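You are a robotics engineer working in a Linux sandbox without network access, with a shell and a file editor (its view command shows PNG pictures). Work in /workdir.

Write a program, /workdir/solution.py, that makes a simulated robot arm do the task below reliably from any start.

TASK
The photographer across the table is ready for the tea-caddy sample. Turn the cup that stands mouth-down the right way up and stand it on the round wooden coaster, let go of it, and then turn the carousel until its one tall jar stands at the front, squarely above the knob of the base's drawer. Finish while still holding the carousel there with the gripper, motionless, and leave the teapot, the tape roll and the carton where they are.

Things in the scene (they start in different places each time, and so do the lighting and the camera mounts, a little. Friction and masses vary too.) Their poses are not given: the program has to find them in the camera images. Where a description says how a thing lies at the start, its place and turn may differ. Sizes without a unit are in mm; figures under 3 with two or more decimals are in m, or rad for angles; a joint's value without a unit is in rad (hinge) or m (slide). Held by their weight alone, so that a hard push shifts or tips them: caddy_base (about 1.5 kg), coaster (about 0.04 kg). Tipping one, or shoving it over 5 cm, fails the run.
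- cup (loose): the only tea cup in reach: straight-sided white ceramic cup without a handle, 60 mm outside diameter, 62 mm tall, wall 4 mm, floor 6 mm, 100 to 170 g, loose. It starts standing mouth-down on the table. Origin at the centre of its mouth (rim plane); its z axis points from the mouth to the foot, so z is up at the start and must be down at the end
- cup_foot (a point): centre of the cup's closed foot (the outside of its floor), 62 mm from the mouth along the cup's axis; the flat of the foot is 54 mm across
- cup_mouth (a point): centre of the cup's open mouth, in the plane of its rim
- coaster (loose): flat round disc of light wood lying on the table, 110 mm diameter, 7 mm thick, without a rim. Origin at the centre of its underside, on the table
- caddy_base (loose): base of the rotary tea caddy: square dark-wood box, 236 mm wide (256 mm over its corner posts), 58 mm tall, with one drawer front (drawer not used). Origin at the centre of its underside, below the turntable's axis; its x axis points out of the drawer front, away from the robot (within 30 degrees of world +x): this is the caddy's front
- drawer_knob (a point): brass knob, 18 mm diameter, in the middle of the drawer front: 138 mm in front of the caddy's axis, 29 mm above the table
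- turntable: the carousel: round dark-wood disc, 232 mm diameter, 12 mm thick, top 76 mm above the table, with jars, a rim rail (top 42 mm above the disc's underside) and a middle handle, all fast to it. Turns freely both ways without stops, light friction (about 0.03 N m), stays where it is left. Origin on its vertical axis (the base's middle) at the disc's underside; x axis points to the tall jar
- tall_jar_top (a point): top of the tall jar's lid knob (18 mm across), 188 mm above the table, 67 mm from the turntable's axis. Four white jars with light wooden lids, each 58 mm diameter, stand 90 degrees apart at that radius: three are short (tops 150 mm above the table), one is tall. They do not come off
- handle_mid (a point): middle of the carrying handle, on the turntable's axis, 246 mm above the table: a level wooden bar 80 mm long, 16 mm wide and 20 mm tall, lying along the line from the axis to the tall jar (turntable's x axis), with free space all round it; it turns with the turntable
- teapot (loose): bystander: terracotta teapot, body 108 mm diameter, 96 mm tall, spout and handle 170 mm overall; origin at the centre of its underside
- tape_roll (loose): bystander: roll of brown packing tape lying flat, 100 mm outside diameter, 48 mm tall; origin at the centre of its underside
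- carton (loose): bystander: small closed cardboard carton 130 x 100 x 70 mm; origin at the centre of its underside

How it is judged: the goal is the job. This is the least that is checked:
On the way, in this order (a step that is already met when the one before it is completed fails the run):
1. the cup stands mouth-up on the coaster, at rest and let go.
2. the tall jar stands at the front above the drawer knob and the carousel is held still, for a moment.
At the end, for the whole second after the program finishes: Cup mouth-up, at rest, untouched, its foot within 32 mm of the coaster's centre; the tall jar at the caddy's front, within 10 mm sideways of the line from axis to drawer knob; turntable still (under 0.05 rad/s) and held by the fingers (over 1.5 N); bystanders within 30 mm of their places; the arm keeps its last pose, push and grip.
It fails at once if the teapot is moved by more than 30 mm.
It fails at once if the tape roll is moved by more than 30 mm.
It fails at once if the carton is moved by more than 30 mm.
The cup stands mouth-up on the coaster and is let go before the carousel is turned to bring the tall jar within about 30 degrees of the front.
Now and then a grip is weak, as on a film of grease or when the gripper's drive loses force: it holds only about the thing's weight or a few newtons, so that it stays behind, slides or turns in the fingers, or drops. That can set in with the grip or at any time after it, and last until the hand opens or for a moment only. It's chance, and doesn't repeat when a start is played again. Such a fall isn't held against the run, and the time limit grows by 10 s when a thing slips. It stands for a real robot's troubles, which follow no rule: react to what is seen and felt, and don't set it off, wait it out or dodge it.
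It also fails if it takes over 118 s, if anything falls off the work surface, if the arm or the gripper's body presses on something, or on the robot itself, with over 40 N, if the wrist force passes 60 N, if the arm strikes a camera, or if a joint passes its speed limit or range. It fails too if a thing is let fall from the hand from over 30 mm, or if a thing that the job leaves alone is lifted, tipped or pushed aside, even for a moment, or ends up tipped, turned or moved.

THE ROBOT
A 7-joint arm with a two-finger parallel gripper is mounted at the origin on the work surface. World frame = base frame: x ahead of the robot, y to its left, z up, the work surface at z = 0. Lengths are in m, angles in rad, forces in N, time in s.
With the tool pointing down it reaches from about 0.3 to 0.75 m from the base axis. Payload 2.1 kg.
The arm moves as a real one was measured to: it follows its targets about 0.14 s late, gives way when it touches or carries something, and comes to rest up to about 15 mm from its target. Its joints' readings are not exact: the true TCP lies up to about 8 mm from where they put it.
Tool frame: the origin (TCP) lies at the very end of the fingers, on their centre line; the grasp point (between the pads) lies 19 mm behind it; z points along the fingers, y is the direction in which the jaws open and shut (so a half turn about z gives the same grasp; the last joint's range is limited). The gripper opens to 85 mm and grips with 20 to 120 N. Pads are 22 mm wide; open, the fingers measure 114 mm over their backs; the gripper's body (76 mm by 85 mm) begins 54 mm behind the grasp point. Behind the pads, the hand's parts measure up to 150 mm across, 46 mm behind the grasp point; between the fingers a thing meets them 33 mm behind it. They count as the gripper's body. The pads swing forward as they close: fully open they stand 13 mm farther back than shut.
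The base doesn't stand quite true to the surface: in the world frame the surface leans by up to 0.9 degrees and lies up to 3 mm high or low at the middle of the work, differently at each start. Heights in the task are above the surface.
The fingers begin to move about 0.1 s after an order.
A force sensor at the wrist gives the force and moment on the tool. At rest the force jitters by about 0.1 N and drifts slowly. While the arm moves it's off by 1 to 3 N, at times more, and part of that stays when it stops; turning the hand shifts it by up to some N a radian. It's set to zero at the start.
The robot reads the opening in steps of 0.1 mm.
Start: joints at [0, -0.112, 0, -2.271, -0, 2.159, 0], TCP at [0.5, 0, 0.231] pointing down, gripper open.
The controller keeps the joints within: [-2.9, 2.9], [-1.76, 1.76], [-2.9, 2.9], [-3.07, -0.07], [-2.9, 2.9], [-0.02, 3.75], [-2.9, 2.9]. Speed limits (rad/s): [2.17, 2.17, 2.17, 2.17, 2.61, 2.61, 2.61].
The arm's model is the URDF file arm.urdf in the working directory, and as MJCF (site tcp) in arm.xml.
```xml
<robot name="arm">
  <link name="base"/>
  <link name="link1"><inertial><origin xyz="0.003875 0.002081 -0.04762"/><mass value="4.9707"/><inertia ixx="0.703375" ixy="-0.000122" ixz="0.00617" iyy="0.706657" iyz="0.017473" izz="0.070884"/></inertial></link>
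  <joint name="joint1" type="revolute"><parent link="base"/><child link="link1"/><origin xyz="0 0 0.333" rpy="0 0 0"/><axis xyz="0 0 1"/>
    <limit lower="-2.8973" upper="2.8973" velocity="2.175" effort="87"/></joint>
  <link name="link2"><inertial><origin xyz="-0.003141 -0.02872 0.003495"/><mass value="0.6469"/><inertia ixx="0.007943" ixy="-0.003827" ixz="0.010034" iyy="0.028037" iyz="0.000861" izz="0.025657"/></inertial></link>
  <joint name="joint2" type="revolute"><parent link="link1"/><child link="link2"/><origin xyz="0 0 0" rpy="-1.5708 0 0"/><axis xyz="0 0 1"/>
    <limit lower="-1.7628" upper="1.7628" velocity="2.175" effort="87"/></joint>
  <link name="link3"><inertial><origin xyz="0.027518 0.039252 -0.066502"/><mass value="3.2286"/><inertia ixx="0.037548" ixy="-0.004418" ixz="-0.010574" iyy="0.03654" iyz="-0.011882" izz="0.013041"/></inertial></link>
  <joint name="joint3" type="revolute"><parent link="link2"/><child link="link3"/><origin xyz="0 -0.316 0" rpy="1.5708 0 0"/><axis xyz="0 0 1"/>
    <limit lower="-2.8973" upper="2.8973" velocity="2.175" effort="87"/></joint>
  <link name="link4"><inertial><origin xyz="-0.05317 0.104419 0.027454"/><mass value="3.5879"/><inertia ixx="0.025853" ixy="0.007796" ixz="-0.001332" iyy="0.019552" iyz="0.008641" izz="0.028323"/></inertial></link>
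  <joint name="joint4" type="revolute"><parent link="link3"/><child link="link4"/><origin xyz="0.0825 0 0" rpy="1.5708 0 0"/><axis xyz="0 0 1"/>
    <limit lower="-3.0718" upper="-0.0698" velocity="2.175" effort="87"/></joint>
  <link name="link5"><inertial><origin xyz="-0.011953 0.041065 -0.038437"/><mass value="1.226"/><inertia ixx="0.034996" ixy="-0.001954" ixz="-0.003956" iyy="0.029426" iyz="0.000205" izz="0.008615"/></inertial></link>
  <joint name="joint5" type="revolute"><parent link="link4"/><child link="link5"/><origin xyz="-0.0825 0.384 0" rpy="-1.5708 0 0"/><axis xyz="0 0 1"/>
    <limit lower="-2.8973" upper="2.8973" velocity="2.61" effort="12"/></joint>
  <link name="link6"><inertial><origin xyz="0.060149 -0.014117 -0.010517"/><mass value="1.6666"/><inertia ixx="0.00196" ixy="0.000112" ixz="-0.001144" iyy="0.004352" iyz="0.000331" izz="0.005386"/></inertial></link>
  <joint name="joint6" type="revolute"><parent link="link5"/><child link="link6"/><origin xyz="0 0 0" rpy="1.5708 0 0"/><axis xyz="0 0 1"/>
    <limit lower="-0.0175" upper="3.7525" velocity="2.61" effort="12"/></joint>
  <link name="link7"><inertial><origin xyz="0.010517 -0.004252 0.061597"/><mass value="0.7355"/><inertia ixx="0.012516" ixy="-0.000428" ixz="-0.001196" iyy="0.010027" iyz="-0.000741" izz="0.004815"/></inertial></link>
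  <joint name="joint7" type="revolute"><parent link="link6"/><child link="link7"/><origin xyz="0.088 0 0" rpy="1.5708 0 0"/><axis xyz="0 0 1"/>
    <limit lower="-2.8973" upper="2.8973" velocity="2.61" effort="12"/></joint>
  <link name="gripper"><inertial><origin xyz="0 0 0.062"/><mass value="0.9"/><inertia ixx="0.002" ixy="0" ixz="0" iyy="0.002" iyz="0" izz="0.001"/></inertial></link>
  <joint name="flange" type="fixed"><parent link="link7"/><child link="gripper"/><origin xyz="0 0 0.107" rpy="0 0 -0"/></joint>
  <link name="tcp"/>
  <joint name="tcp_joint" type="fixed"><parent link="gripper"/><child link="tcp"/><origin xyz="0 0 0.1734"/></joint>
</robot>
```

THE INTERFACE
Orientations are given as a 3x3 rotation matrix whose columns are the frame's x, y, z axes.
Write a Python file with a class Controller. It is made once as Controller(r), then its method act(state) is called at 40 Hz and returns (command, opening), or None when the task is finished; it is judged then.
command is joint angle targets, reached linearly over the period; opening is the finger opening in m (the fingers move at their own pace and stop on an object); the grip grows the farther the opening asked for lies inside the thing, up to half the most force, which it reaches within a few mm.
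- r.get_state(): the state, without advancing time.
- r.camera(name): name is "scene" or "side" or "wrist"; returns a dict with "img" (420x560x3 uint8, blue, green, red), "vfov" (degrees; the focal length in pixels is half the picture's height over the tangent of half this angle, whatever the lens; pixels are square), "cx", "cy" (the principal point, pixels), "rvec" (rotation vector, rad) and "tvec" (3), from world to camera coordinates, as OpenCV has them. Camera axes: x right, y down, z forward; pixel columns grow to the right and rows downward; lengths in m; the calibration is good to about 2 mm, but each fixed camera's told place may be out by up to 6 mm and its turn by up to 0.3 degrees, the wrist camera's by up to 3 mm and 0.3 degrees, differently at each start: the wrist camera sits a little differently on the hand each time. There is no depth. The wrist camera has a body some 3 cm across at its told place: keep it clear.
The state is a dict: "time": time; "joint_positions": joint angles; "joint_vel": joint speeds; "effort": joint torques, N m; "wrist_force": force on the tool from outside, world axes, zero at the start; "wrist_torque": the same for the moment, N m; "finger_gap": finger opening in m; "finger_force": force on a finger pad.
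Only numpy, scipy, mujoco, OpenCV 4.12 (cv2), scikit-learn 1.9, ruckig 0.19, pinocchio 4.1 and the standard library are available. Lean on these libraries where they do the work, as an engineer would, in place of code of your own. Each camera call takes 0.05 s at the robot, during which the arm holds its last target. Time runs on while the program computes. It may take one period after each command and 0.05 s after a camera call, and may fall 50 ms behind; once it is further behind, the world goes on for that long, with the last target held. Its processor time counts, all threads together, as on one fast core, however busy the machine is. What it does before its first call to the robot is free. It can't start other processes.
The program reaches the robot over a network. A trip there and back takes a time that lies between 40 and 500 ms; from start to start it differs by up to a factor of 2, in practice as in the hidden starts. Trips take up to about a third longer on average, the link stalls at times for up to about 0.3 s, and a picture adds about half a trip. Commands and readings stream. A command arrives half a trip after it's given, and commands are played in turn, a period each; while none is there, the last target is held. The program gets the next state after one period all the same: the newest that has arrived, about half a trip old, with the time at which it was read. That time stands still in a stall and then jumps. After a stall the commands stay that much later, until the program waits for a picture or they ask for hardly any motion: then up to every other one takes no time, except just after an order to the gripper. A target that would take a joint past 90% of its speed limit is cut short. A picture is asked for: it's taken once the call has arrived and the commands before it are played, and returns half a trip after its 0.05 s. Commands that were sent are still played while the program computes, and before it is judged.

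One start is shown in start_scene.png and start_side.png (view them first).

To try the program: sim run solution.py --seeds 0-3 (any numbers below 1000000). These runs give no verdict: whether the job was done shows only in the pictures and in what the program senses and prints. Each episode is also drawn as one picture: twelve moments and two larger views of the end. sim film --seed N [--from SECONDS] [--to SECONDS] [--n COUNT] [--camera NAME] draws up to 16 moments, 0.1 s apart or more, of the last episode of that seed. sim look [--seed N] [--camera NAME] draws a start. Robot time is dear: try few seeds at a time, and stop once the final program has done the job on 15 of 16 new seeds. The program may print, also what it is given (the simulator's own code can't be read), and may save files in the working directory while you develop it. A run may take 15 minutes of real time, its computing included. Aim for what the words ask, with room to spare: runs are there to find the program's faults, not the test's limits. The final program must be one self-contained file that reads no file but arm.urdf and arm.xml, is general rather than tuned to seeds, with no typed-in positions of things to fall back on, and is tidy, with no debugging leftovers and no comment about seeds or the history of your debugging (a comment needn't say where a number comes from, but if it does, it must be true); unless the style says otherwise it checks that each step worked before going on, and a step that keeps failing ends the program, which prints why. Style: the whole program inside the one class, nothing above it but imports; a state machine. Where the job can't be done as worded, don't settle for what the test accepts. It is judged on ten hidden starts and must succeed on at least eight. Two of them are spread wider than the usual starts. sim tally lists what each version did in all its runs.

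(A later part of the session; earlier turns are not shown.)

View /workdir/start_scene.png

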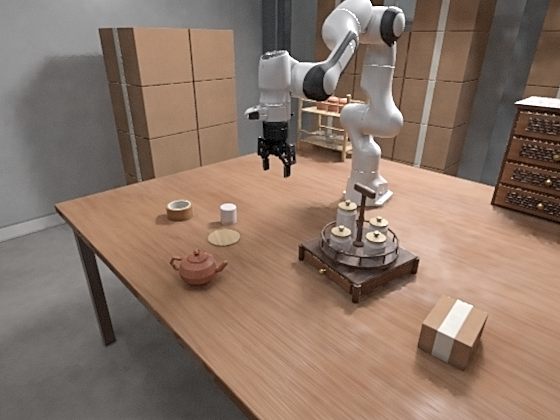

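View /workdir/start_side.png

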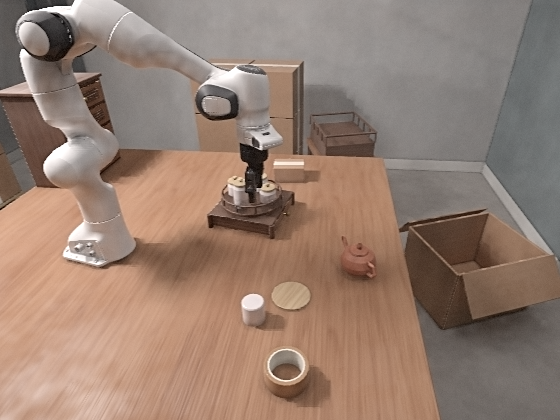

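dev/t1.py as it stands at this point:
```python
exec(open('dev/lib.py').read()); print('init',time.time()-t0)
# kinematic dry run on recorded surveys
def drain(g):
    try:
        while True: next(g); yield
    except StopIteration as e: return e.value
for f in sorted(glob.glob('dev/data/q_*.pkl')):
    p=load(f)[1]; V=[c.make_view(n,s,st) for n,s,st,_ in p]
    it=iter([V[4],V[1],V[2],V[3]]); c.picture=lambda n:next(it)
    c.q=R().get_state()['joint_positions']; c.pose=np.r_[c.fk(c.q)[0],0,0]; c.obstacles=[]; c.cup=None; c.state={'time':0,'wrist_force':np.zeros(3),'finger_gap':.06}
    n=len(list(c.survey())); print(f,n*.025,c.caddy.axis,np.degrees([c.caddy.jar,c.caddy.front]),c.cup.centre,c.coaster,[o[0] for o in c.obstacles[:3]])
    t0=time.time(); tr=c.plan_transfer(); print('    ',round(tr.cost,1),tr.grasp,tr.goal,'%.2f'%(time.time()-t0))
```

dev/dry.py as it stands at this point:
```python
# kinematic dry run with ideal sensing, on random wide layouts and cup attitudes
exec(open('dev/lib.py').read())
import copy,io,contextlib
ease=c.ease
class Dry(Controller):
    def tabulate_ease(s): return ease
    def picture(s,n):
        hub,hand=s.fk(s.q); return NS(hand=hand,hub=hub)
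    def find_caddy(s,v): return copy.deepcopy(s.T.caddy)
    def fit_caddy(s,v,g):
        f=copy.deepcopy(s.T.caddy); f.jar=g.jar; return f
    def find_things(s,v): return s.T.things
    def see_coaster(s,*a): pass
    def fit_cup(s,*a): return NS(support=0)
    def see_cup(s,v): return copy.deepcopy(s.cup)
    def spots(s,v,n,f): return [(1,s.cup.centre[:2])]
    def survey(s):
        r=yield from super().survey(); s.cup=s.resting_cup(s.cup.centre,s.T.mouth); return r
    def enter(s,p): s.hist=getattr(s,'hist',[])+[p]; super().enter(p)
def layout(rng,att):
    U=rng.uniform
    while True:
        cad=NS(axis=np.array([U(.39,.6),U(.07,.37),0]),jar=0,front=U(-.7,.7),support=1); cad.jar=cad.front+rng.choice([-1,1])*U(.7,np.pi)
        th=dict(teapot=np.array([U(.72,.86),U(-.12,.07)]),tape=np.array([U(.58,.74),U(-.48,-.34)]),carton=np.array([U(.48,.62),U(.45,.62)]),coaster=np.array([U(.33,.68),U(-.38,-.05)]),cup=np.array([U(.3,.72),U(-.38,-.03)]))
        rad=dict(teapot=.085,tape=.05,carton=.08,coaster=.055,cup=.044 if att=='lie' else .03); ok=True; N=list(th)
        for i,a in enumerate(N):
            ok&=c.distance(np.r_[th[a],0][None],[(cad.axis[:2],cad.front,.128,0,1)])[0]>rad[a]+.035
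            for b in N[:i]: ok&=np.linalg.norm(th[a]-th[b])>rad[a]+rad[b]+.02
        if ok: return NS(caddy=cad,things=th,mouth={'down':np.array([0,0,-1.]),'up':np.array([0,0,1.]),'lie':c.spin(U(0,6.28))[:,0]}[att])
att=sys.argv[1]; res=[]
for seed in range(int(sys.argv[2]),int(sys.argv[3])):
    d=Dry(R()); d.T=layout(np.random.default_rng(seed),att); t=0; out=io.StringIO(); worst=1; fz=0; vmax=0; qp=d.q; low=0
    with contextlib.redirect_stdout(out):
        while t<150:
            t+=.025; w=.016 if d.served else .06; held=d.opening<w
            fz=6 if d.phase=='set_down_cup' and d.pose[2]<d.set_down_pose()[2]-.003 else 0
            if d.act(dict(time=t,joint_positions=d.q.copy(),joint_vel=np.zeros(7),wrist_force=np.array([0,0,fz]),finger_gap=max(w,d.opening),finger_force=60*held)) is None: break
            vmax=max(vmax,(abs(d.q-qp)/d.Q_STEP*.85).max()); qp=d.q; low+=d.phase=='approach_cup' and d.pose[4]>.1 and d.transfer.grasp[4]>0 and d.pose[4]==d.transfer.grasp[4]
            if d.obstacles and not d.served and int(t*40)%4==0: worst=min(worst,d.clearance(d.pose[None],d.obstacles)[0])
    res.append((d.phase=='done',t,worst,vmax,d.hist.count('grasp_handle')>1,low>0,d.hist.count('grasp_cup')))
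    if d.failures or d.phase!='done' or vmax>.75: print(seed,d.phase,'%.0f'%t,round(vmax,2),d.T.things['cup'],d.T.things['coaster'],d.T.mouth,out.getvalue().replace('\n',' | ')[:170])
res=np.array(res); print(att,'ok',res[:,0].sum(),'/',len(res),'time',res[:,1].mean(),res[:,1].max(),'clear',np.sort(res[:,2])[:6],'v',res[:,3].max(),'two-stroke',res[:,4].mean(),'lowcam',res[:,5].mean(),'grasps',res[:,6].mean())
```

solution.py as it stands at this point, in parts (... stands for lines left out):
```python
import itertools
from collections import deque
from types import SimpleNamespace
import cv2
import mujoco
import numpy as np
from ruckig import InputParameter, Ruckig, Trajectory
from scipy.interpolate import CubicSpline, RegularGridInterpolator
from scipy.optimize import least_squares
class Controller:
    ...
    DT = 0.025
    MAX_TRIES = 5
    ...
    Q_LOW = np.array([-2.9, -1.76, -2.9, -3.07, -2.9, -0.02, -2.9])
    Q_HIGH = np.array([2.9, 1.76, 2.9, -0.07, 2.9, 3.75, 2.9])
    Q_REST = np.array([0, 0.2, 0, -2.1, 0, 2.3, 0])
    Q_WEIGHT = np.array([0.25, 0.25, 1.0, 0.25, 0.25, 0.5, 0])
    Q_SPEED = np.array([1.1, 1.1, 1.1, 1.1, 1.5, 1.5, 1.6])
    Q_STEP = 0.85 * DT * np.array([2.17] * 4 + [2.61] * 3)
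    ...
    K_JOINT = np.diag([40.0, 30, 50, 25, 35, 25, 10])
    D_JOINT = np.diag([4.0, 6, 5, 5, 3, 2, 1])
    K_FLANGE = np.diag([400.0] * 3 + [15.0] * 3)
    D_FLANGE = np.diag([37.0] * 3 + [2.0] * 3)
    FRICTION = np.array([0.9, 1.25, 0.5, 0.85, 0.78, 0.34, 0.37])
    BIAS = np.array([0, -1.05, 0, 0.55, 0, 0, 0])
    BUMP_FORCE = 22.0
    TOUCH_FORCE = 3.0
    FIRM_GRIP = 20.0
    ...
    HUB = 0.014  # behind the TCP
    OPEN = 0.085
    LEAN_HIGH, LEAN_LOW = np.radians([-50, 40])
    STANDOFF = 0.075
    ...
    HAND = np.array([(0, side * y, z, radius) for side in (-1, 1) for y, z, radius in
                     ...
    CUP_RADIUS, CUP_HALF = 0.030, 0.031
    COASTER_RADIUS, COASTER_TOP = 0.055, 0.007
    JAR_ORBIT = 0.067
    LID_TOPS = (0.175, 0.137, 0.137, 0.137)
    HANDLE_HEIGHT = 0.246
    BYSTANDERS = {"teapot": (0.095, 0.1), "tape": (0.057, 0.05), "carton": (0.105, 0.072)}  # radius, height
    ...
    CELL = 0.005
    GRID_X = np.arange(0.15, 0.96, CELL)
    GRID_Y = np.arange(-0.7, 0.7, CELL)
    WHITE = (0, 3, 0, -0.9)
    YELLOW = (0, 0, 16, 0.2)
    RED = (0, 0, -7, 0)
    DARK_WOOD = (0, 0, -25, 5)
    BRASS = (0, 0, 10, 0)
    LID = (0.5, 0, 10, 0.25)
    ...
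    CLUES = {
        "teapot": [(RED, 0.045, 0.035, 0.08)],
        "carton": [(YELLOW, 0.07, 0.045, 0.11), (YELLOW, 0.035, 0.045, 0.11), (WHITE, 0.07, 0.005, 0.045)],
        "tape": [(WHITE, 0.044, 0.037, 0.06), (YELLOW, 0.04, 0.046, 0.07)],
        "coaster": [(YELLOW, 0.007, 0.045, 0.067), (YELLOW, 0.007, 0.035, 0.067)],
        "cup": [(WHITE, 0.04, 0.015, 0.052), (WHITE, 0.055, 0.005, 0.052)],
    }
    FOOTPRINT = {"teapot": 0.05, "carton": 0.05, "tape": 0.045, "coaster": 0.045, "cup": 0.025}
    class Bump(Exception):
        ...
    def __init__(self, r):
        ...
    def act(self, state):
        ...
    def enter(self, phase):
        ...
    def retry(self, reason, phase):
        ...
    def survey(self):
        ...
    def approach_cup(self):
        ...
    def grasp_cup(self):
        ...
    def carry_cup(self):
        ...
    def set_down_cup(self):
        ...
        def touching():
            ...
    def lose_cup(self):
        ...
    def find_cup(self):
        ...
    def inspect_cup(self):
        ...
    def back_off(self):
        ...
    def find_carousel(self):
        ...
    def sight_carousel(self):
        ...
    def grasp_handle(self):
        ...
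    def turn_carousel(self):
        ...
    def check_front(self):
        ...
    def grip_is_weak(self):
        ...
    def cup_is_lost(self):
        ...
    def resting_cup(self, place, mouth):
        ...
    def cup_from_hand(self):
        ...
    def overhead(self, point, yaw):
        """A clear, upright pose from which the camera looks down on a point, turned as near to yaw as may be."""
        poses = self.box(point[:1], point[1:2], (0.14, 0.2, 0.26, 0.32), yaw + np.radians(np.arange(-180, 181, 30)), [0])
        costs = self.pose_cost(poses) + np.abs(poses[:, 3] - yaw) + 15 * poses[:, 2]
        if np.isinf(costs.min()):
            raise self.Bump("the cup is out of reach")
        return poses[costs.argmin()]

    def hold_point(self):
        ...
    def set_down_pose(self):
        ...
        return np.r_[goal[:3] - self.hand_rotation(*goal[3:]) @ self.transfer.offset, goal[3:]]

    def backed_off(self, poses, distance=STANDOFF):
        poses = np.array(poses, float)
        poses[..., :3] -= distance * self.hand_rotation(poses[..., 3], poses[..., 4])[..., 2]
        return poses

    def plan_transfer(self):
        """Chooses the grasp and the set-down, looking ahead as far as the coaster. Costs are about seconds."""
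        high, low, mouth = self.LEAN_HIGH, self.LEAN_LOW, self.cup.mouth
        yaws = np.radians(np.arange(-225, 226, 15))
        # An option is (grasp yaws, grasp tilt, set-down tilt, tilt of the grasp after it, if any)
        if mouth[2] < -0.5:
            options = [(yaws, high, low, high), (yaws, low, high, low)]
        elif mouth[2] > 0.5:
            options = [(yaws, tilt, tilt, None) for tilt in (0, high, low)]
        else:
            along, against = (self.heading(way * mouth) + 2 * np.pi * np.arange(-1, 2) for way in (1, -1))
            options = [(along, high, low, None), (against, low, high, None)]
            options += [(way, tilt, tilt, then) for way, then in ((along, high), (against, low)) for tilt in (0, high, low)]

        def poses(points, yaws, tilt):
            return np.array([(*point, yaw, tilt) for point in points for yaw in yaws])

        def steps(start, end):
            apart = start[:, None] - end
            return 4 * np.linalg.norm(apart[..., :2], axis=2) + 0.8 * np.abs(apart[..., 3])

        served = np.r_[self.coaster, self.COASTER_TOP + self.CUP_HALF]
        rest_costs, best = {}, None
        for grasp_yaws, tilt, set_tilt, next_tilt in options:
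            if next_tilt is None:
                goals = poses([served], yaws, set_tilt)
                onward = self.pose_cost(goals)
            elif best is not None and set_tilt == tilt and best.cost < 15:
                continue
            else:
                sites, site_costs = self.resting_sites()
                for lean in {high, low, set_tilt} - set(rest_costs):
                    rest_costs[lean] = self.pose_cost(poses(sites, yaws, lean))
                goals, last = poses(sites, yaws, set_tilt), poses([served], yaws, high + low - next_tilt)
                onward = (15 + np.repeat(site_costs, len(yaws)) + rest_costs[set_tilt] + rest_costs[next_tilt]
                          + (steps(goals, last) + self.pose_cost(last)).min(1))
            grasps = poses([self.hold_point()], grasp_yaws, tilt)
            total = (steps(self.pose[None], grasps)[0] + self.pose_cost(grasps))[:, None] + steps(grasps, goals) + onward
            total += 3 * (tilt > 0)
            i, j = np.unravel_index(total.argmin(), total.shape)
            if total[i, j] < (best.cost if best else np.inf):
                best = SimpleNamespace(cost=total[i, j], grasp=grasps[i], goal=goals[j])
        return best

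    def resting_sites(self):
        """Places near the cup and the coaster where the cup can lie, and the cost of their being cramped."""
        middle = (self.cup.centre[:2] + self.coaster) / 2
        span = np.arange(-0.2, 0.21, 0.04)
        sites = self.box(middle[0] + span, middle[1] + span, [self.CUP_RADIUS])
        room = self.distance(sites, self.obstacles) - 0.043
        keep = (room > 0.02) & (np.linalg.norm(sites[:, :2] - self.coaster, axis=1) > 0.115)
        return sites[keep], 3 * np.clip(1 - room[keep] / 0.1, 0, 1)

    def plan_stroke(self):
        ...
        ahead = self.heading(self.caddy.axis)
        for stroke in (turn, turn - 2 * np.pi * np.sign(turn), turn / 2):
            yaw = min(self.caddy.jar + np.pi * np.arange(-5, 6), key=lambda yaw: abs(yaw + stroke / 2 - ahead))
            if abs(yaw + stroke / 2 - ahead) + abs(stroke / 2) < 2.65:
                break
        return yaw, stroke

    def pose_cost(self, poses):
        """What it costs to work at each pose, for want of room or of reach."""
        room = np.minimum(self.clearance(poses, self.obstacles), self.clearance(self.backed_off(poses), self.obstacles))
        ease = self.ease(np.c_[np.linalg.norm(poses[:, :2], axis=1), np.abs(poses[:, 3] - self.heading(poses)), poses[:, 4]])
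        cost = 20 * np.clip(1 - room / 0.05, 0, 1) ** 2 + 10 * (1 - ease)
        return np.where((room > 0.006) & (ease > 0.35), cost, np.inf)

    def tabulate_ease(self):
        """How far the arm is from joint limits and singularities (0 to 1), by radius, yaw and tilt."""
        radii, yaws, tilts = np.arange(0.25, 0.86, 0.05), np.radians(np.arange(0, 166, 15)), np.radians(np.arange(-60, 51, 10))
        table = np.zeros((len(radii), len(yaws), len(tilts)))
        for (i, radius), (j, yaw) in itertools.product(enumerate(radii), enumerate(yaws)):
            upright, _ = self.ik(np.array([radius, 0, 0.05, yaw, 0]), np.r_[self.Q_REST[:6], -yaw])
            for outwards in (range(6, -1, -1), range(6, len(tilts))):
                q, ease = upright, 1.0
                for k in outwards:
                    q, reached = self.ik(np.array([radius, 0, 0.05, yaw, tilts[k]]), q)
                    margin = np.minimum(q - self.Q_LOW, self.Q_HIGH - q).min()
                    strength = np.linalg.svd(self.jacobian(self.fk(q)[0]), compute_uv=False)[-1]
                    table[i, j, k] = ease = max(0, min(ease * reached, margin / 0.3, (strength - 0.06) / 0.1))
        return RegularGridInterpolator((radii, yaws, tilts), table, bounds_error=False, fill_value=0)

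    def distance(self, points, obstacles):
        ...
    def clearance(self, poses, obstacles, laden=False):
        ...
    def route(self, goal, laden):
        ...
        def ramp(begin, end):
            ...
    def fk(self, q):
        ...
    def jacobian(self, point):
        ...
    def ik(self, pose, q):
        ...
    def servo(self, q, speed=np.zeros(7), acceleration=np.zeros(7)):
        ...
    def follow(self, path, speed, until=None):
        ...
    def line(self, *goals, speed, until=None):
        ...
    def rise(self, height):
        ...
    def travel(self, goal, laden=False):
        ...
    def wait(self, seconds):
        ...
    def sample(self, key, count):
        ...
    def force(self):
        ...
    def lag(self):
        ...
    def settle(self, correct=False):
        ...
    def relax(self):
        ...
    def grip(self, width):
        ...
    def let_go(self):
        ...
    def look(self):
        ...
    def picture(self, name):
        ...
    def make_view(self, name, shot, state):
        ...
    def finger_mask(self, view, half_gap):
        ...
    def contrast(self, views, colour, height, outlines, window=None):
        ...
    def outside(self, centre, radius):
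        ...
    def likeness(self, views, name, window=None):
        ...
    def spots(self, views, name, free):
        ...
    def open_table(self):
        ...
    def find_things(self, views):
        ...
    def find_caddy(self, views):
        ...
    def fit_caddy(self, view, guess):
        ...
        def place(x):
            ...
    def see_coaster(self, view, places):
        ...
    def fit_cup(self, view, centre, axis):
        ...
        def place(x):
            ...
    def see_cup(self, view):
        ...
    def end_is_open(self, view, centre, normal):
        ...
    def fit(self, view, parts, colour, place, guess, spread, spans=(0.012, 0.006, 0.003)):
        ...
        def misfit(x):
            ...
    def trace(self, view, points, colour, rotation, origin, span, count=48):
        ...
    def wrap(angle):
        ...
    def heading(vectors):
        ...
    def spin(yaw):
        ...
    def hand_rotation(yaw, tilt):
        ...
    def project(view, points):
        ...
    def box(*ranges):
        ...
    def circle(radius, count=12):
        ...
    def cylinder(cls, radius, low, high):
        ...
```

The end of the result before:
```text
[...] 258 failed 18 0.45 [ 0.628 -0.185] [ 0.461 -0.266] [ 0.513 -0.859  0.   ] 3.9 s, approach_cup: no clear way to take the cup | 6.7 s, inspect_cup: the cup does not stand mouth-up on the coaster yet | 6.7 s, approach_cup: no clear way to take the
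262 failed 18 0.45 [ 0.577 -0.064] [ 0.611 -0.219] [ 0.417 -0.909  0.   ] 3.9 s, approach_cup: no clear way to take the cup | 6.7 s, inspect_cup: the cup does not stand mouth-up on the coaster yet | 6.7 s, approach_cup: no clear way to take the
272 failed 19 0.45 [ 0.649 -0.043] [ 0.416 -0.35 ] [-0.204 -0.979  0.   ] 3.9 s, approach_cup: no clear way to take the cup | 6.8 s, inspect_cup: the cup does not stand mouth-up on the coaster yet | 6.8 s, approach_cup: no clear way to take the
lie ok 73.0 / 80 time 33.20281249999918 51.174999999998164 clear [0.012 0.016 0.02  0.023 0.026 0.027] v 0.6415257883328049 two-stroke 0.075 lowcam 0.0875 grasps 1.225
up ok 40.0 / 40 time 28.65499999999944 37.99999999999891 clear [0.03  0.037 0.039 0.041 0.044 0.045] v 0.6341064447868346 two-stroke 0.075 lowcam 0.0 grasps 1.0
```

```bash
cd /workdir; python - <<'E'
s=open('solution.py').read()
def rep(a,b):
    global s
    assert s.count(a)==1,(s.count(a),a)
    s=s.replace(a,b)
rep('''                q, ease = upright, 1.0
''','''                q = upright
''')
rep("table[i, j, k] = ease = max(0, min(ease * reached, margin / 0.3, (strength - 0.06) / 0.1))","table[i, j, k] = max(0, min(reached, margin / 0.3, (strength - 0.05) / 0.11))")
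rep('''        poses = self.box(point[:1], point[1:2], (0.14''','''        x, y = self.spin(self.heading(point))[:2, 0] * np.clip(np.hypot(*point[:2]), 0.36, 0.7)
        poses = self.box([x], [y], (0.14''')
rep("for tilt in (0, high, low)]\n\n","for tilt in (0, high / 2, low / 2, high, low)]\n\n")
open('solution.py','w').write(s)
s=open('dev/dry.py').read()
s=s.replace("for seed in range(int(sys.argv[2]),int(sys.argv[3])):","for seed in eval(sys.argv[2]):").replace("d.T.things['coaster'],","d.T.things['coaster'],d.T.things['teapot'],d.T.things['tape'],d.T.caddy.axis,")
open('dev/dry.py','w').write(s)
E
export OMP_NUM_THREADS=1 OPENBLAS_NUM_THREADS=1; (python dev/dry.py down 'range(400,500)' > dev/o1 2>&1 & python dev/dry.py down 'range(80,180)' > dev/o2 2>&1 & python dev/dry.py lie 'range(200,280)' > dev/o3 2>&1 & python dev/dry.py down 'range(500,600)' > dev/o4 2>&1; wait); cat dev/o[1-4]
```

```text
496 failed 19 0.45 [ 0.694 -0.036] [ 0.64  -0.352] [ 0.819 -0.106] [ 0.717 -0.459] [0.583 0.13  0.   ] [ 0.  0. -1.] 3.9 s, approach_cup: no clear way to take the cup | 6.9 s, inspect_cup: the cup does not stand mouth-up on the coaster yet | 6.9 s, approach_cup: no clear way to take the
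down ok 99.0 / 100 time 43.111499999998635 52.574999999998084 clear [0.013 0.019 0.027 0.029 0.03  0.032] v 0.6398437904580618 two-stroke 0.09 lowcam 0.01 grasps 1.98
139 failed 19 0.45 [ 0.716 -0.32 ] [ 0.374 -0.336] [0.732 0.026] [ 0.617 -0.358] [0.478 0.243 0.   ] [ 0.  0. -1.] 3.9 s, approach_cup: no clear way to take the cup | 6.8 s, inspect_cup: the cup does not stand mouth-up on the coaster yet | 6.8 s, approach_cup: no clear way to take the
down ok 99.0 / 100 time 43.569749999998585 53.14999999999805 clear [0.006 0.01  0.032 0.034 0.035 0.038] v 0.6985629273648701 two-stroke 0.12 lowcam 0.04 grasps 1.98
258 failed 18 0.45 [ 0.628 -0.185] [ 0.461 -0.266] [ 0.775 -0.102] [ 0.625 -0.433] [0.536 0.168 0.   ] [ 0.513 -0.859  0.   ] 3.9 s, approach_cup: no clear way to take the cup | 6.7 s, inspect_cup: the cup does not stand mouth-up on the coaster yet | 6.7 s, approach_cup: no clear way to take the
262 failed 18 0.45 [ 0.577 -0.064] [ 0.611 -0.219] [ 0.726 -0.056] [ 0.675 -0.418] [0.567 0.247 0.   ] [ 0.417 -0.909  0.   ] 3.9 s, approach_cup: no clear way to take the cup | 6.7 s, inspect_cup: the cup does not stand mouth-up on the coaster yet | 6.7 s, approach_cup: no clear way to take the
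264 failed 33 0.61 [ 0.468 -0.368] [ 0.36  -0.172] [ 0.739 -0.007] [ 0.725 -0.355] [0.47  0.213 0.   ] [ 0.983 -0.184  0.   ] 6.3 s, approach_cup: the path leaves the arm's reach | 11.8 s, inspect_cup: the cup does not stand mouth-up on the coaster yet | 13.0 s, approach_cup: the path leaves the
272 failed 19 0.45 [ 0.649 -0.043] [ 0.416 -0.35 ] [ 0.798 -0.002] [ 0.662 -0.392] [0.501 0.222 0.   ] [-0.204 -0.979  0.   ] 3.9 s, approach_cup: no clear way to take the cup | 6.8 s, inspect_cup: the cup does not stand mouth-up on the coaster yet | 6.8 s, approach_cup: no clear way to take the
lie ok 76.0 / 80 time 32.73437499999921 51.174999999998164 clear [0.012 0.016 0.019 0.02  0.023 0.025] v 0.6432378864607737 two-stroke 0.0875 lowcam 0.1125 grasps 1.1375
540 failed 19 0.45 [ 0.711 -0.227] [ 0.532 -0.134] [ 0.723 -0.039] [ 0.708 -0.34 ] [0.445 0.164 0.   ] [ 0.  0. -1.] 3.9 s, approach_cup: no clear way to take the cup | 6.8 s, inspect_cup: the cup does not stand mouth-up on the coaster yet | 6.8 s, approach_cup: no clear way to take the
down ok 99.0 / 100 time 43.4874999999986 53.974999999998005 clear [0.005 0.022 0.024 0.025 0.025 0.025] v 0.6409808397939607 two-stroke 0.12 lowcam 0.03 grasps 1.98
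```

```bash
cd /workdir; python - <<'E'
s=open('solution.py').read()
def between(a,b,new):
    global s
    i=s.index(a); j=s.index(b,i); s=s[:i]+new+s[j:]
between("    def plan_transfer","    def resting_sites",'''    def transfer_options(self, yaws):
        """Ways to move the cup, as (surcharge, grasp yaws, grasp tilt, set-down tilt, tilt of the next grasp if any).

        Going from one lean to the other turns the cup a quarter. Where there is no room for
        that, the cup is first moved to a better place without being turned.
        """
        high, low, mouth = self.LEAN_HIGH, self.LEAN_LOW, self.cup.mouth
        any_tilt = (0, high / 2, low / 2, high, low)
        if mouth[2] > 0.5:
            return [(0, yaws, tilt, tilt, None) for tilt in any_tilt]
        if mouth[2] < -0.5:
            return [(0, yaws, high, low, high), (0, yaws, low, high, low)] + [(20, yaws, tilt, tilt, high) for tilt in any_tilt]
        along, against = (self.heading(way * mouth) + 2 * np.pi * np.arange(-1, 2) for way in (1, -1))
        return ([(0, along, high, low, None), (0, against, low, high, None)]
                + [(15, way, tilt, tilt, then) for way, then in ((along, high), (against, low)) for tilt in any_tilt])

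    def plan_transfer(self):
        """Chooses the grasp and the set-down, looking ahead as far as the coaster. Costs are about seconds."""
        def poses(points, yaws, tilt):
            return np.array([(*point, yaw, tilt) for point in points for yaw in yaws])

        def steps(start, end):
            apart = start[:, None] - end
            return 4 * np.linalg.norm(apart[..., :2], axis=2) + 0.8 * np.abs(apart[..., 3])

        yaws = np.radians(np.arange(-225, 226, 15))
        on_coaster = [np.r_[self.coaster, self.COASTER_TOP + self.CUP_HALF]]
        sites, cramp = self.resting_sites()
        site_costs, best = {}, None
        for surcharge, grasp_yaws, tilt, set_tilt, next_tilt in self.transfer_options(yaws):
            if best and best.cost < surcharge:
                break
            if next_tilt is None:
                goals = poses(on_coaster, yaws, set_tilt)
                onward = self.pose_cost(goals)
            else:
                for lean in {set_tilt, next_tilt} - set(site_costs):
                    site_costs[lean] = self.pose_cost(poses(sites, yaws, lean))
                goals = poses(sites, yaws, set_tilt)
                last = poses(on_coaster, yaws, self.LEAN_HIGH + self.LEAN_LOW - next_tilt)
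                onward = (np.repeat(cramp, len(yaws)) + site_costs[set_tilt] + site_costs[next_tilt]
                          + (steps(goals, last) + self.pose_cost(last)).min(1))
            grasps = poses([self.hold_point()], grasp_yaws, tilt)
            taking = surcharge + 3 * (tilt > 0) + steps(self.pose[None], grasps)[0] + self.pose_cost(grasps)
            total = taking[:, None] + steps(grasps, goals) + onward
            i, j = np.unravel_index(total.argmin(), total.shape)
            if total[i, j] < (best.cost if best else np.inf):
                best = SimpleNamespace(cost=total[i, j], grasp=grasps[i], goal=goals[j])
        return best

''')
between("    def pose_cost","        cost = 20 *",'''    def pose_cost(self, poses):
        """What it costs to work at each pose and just behind it, for want of room or of reach."""
        both = np.vstack([poses, self.backed_off(poses)])
        room = self.clearance(both, self.obstacles).reshape(2, -1).min(0)
        ease = self.ease(np.c_[np.hypot(*both[:, :2].T), np.abs(both[:, 3] - self.heading(both)), both[:, 4]]).reshape(2, -1).min(0)
''')
s=s.replace("(ease > 0.35)","(ease > 0.3)")
open('solution.py','w').write(s)
E
export OMP_NUM_THREADS=1 OPENBLAS_NUM_THREADS=1; (python dev/dry.py down 'range(450,550)' > dev/o1 2>&1 & python dev/dry.py down 'range(80,180)' > dev/o2 2>&1 & python dev/dry.py lie 'range(200,300)' > dev/o3 2>&1 & python dev/dry.py down 'range(600,700)' > dev/o4 2>&1; wait); cat dev/o[1-4]; python dev/t1.py | tail -4
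```

```text
down ok 100.0 / 100 time 43.59999999999859 57.39999999999781 clear [0.005 0.007 0.012 0.019 0.024 0.025] v 0.639371570233776 two-stroke 0.09 lowcam 0.01 grasps 2.02
92 done 49 0.61 [ 0.589 -0.06 ] [ 0.341 -0.072] [ 0.733 -0.084] [ 0.738 -0.47 ] [0.571 0.229 0.   ] [ 0.  0. -1.] 12.8 s, carry_cup: the path leaves the arm's reach | 48.7 s: done, the tall jar is 0.0 degrees from the front | 
down ok 100.0 / 100 time 43.94774999999858 55.94999999999789 clear [0.006 0.01  0.025 0.032 0.032 0.038] v 0.6373356939432191 two-stroke 0.12 lowcam 0.04 grasps 2.01
258 failed 18 0.45 [ 0.628 -0.185] [ 0.461 -0.266] [ 0.775 -0.102] [ 0.625 -0.433] [0.536 0.168 0.   ] [ 0.513 -0.859  0.   ] 3.9 s, approach_cup: no clear way to take the cup | 6.7 s, inspect_cup: the cup does not stand mouth-up on the coaster yet | 6.7 s, approach_cup: no clear way to take the
262 failed 18 0.45 [ 0.577 -0.064] [ 0.611 -0.219] [ 0.726 -0.056] [ 0.675 -0.418] [0.567 0.247 0.   ] [ 0.417 -0.909  0.   ] 3.9 s, approach_cup: no clear way to take the cup | 6.7 s, inspect_cup: the cup does not stand mouth-up on the coaster yet | 6.7 s, approach_cup: no clear way to take the
272 failed 19 0.45 [ 0.649 -0.043] [ 0.416 -0.35 ] [ 0.798 -0.002] [ 0.662 -0.392] [0.501 0.222 0.   ] [-0.204 -0.979  0.   ] 3.9 s, approach_cup: no clear way to take the cup | 6.8 s, inspect_cup: the cup does not stand mouth-up on the coaster yet | 6.8 s, approach_cup: no clear way to take the
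lie ok 97.0 / 100 time 33.24774999999918 52.749999999998074 clear [0.007 0.011 0.012 0.016 0.019 0.023] v 0.6432378864607737 two-stroke 0.09 lowcam 0.12 grasps 1.19
down ok 100.0 / 100 time 43.02649999999862 54.124999999997996 clear [0.007 0.009 0.02  0.022 0.028 0.031] v 0.6389960377284657 two-stroke 0.06 lowcam 0.04 grasps 2.0
dev/data/q_3987897.pkl 3.9250000000000003 [0.423 0.337 0.001] [121.307 -17.907] [ 0.557 -0.197  0.031] [ 0.42  -0.322] [array([0.785, 0.   ]), array([ 0.64, -0.44]), array([0.595, 0.52 ])]
     2.8 [ 0.557 -0.197  0.035 -2.094 -0.873] [ 0.488 -0.22   0.03  -2.094  0.698] 0.16
dev/data/q_3989861.pkl 3.9250000000000003 [0.524 0.145 0.   ] [ 47.859 -12.373] [ 0.35  -0.267  0.031] [ 0.575 -0.195] [array([0.795, 0.03 ]), array([ 0.67, -0.4 ]), array([0.56 , 0.485])]
     2.2 [ 0.35  -0.267  0.035  0.524 -0.873] [ 0.382 -0.271  0.03   0.524  0.698] 0.18
```

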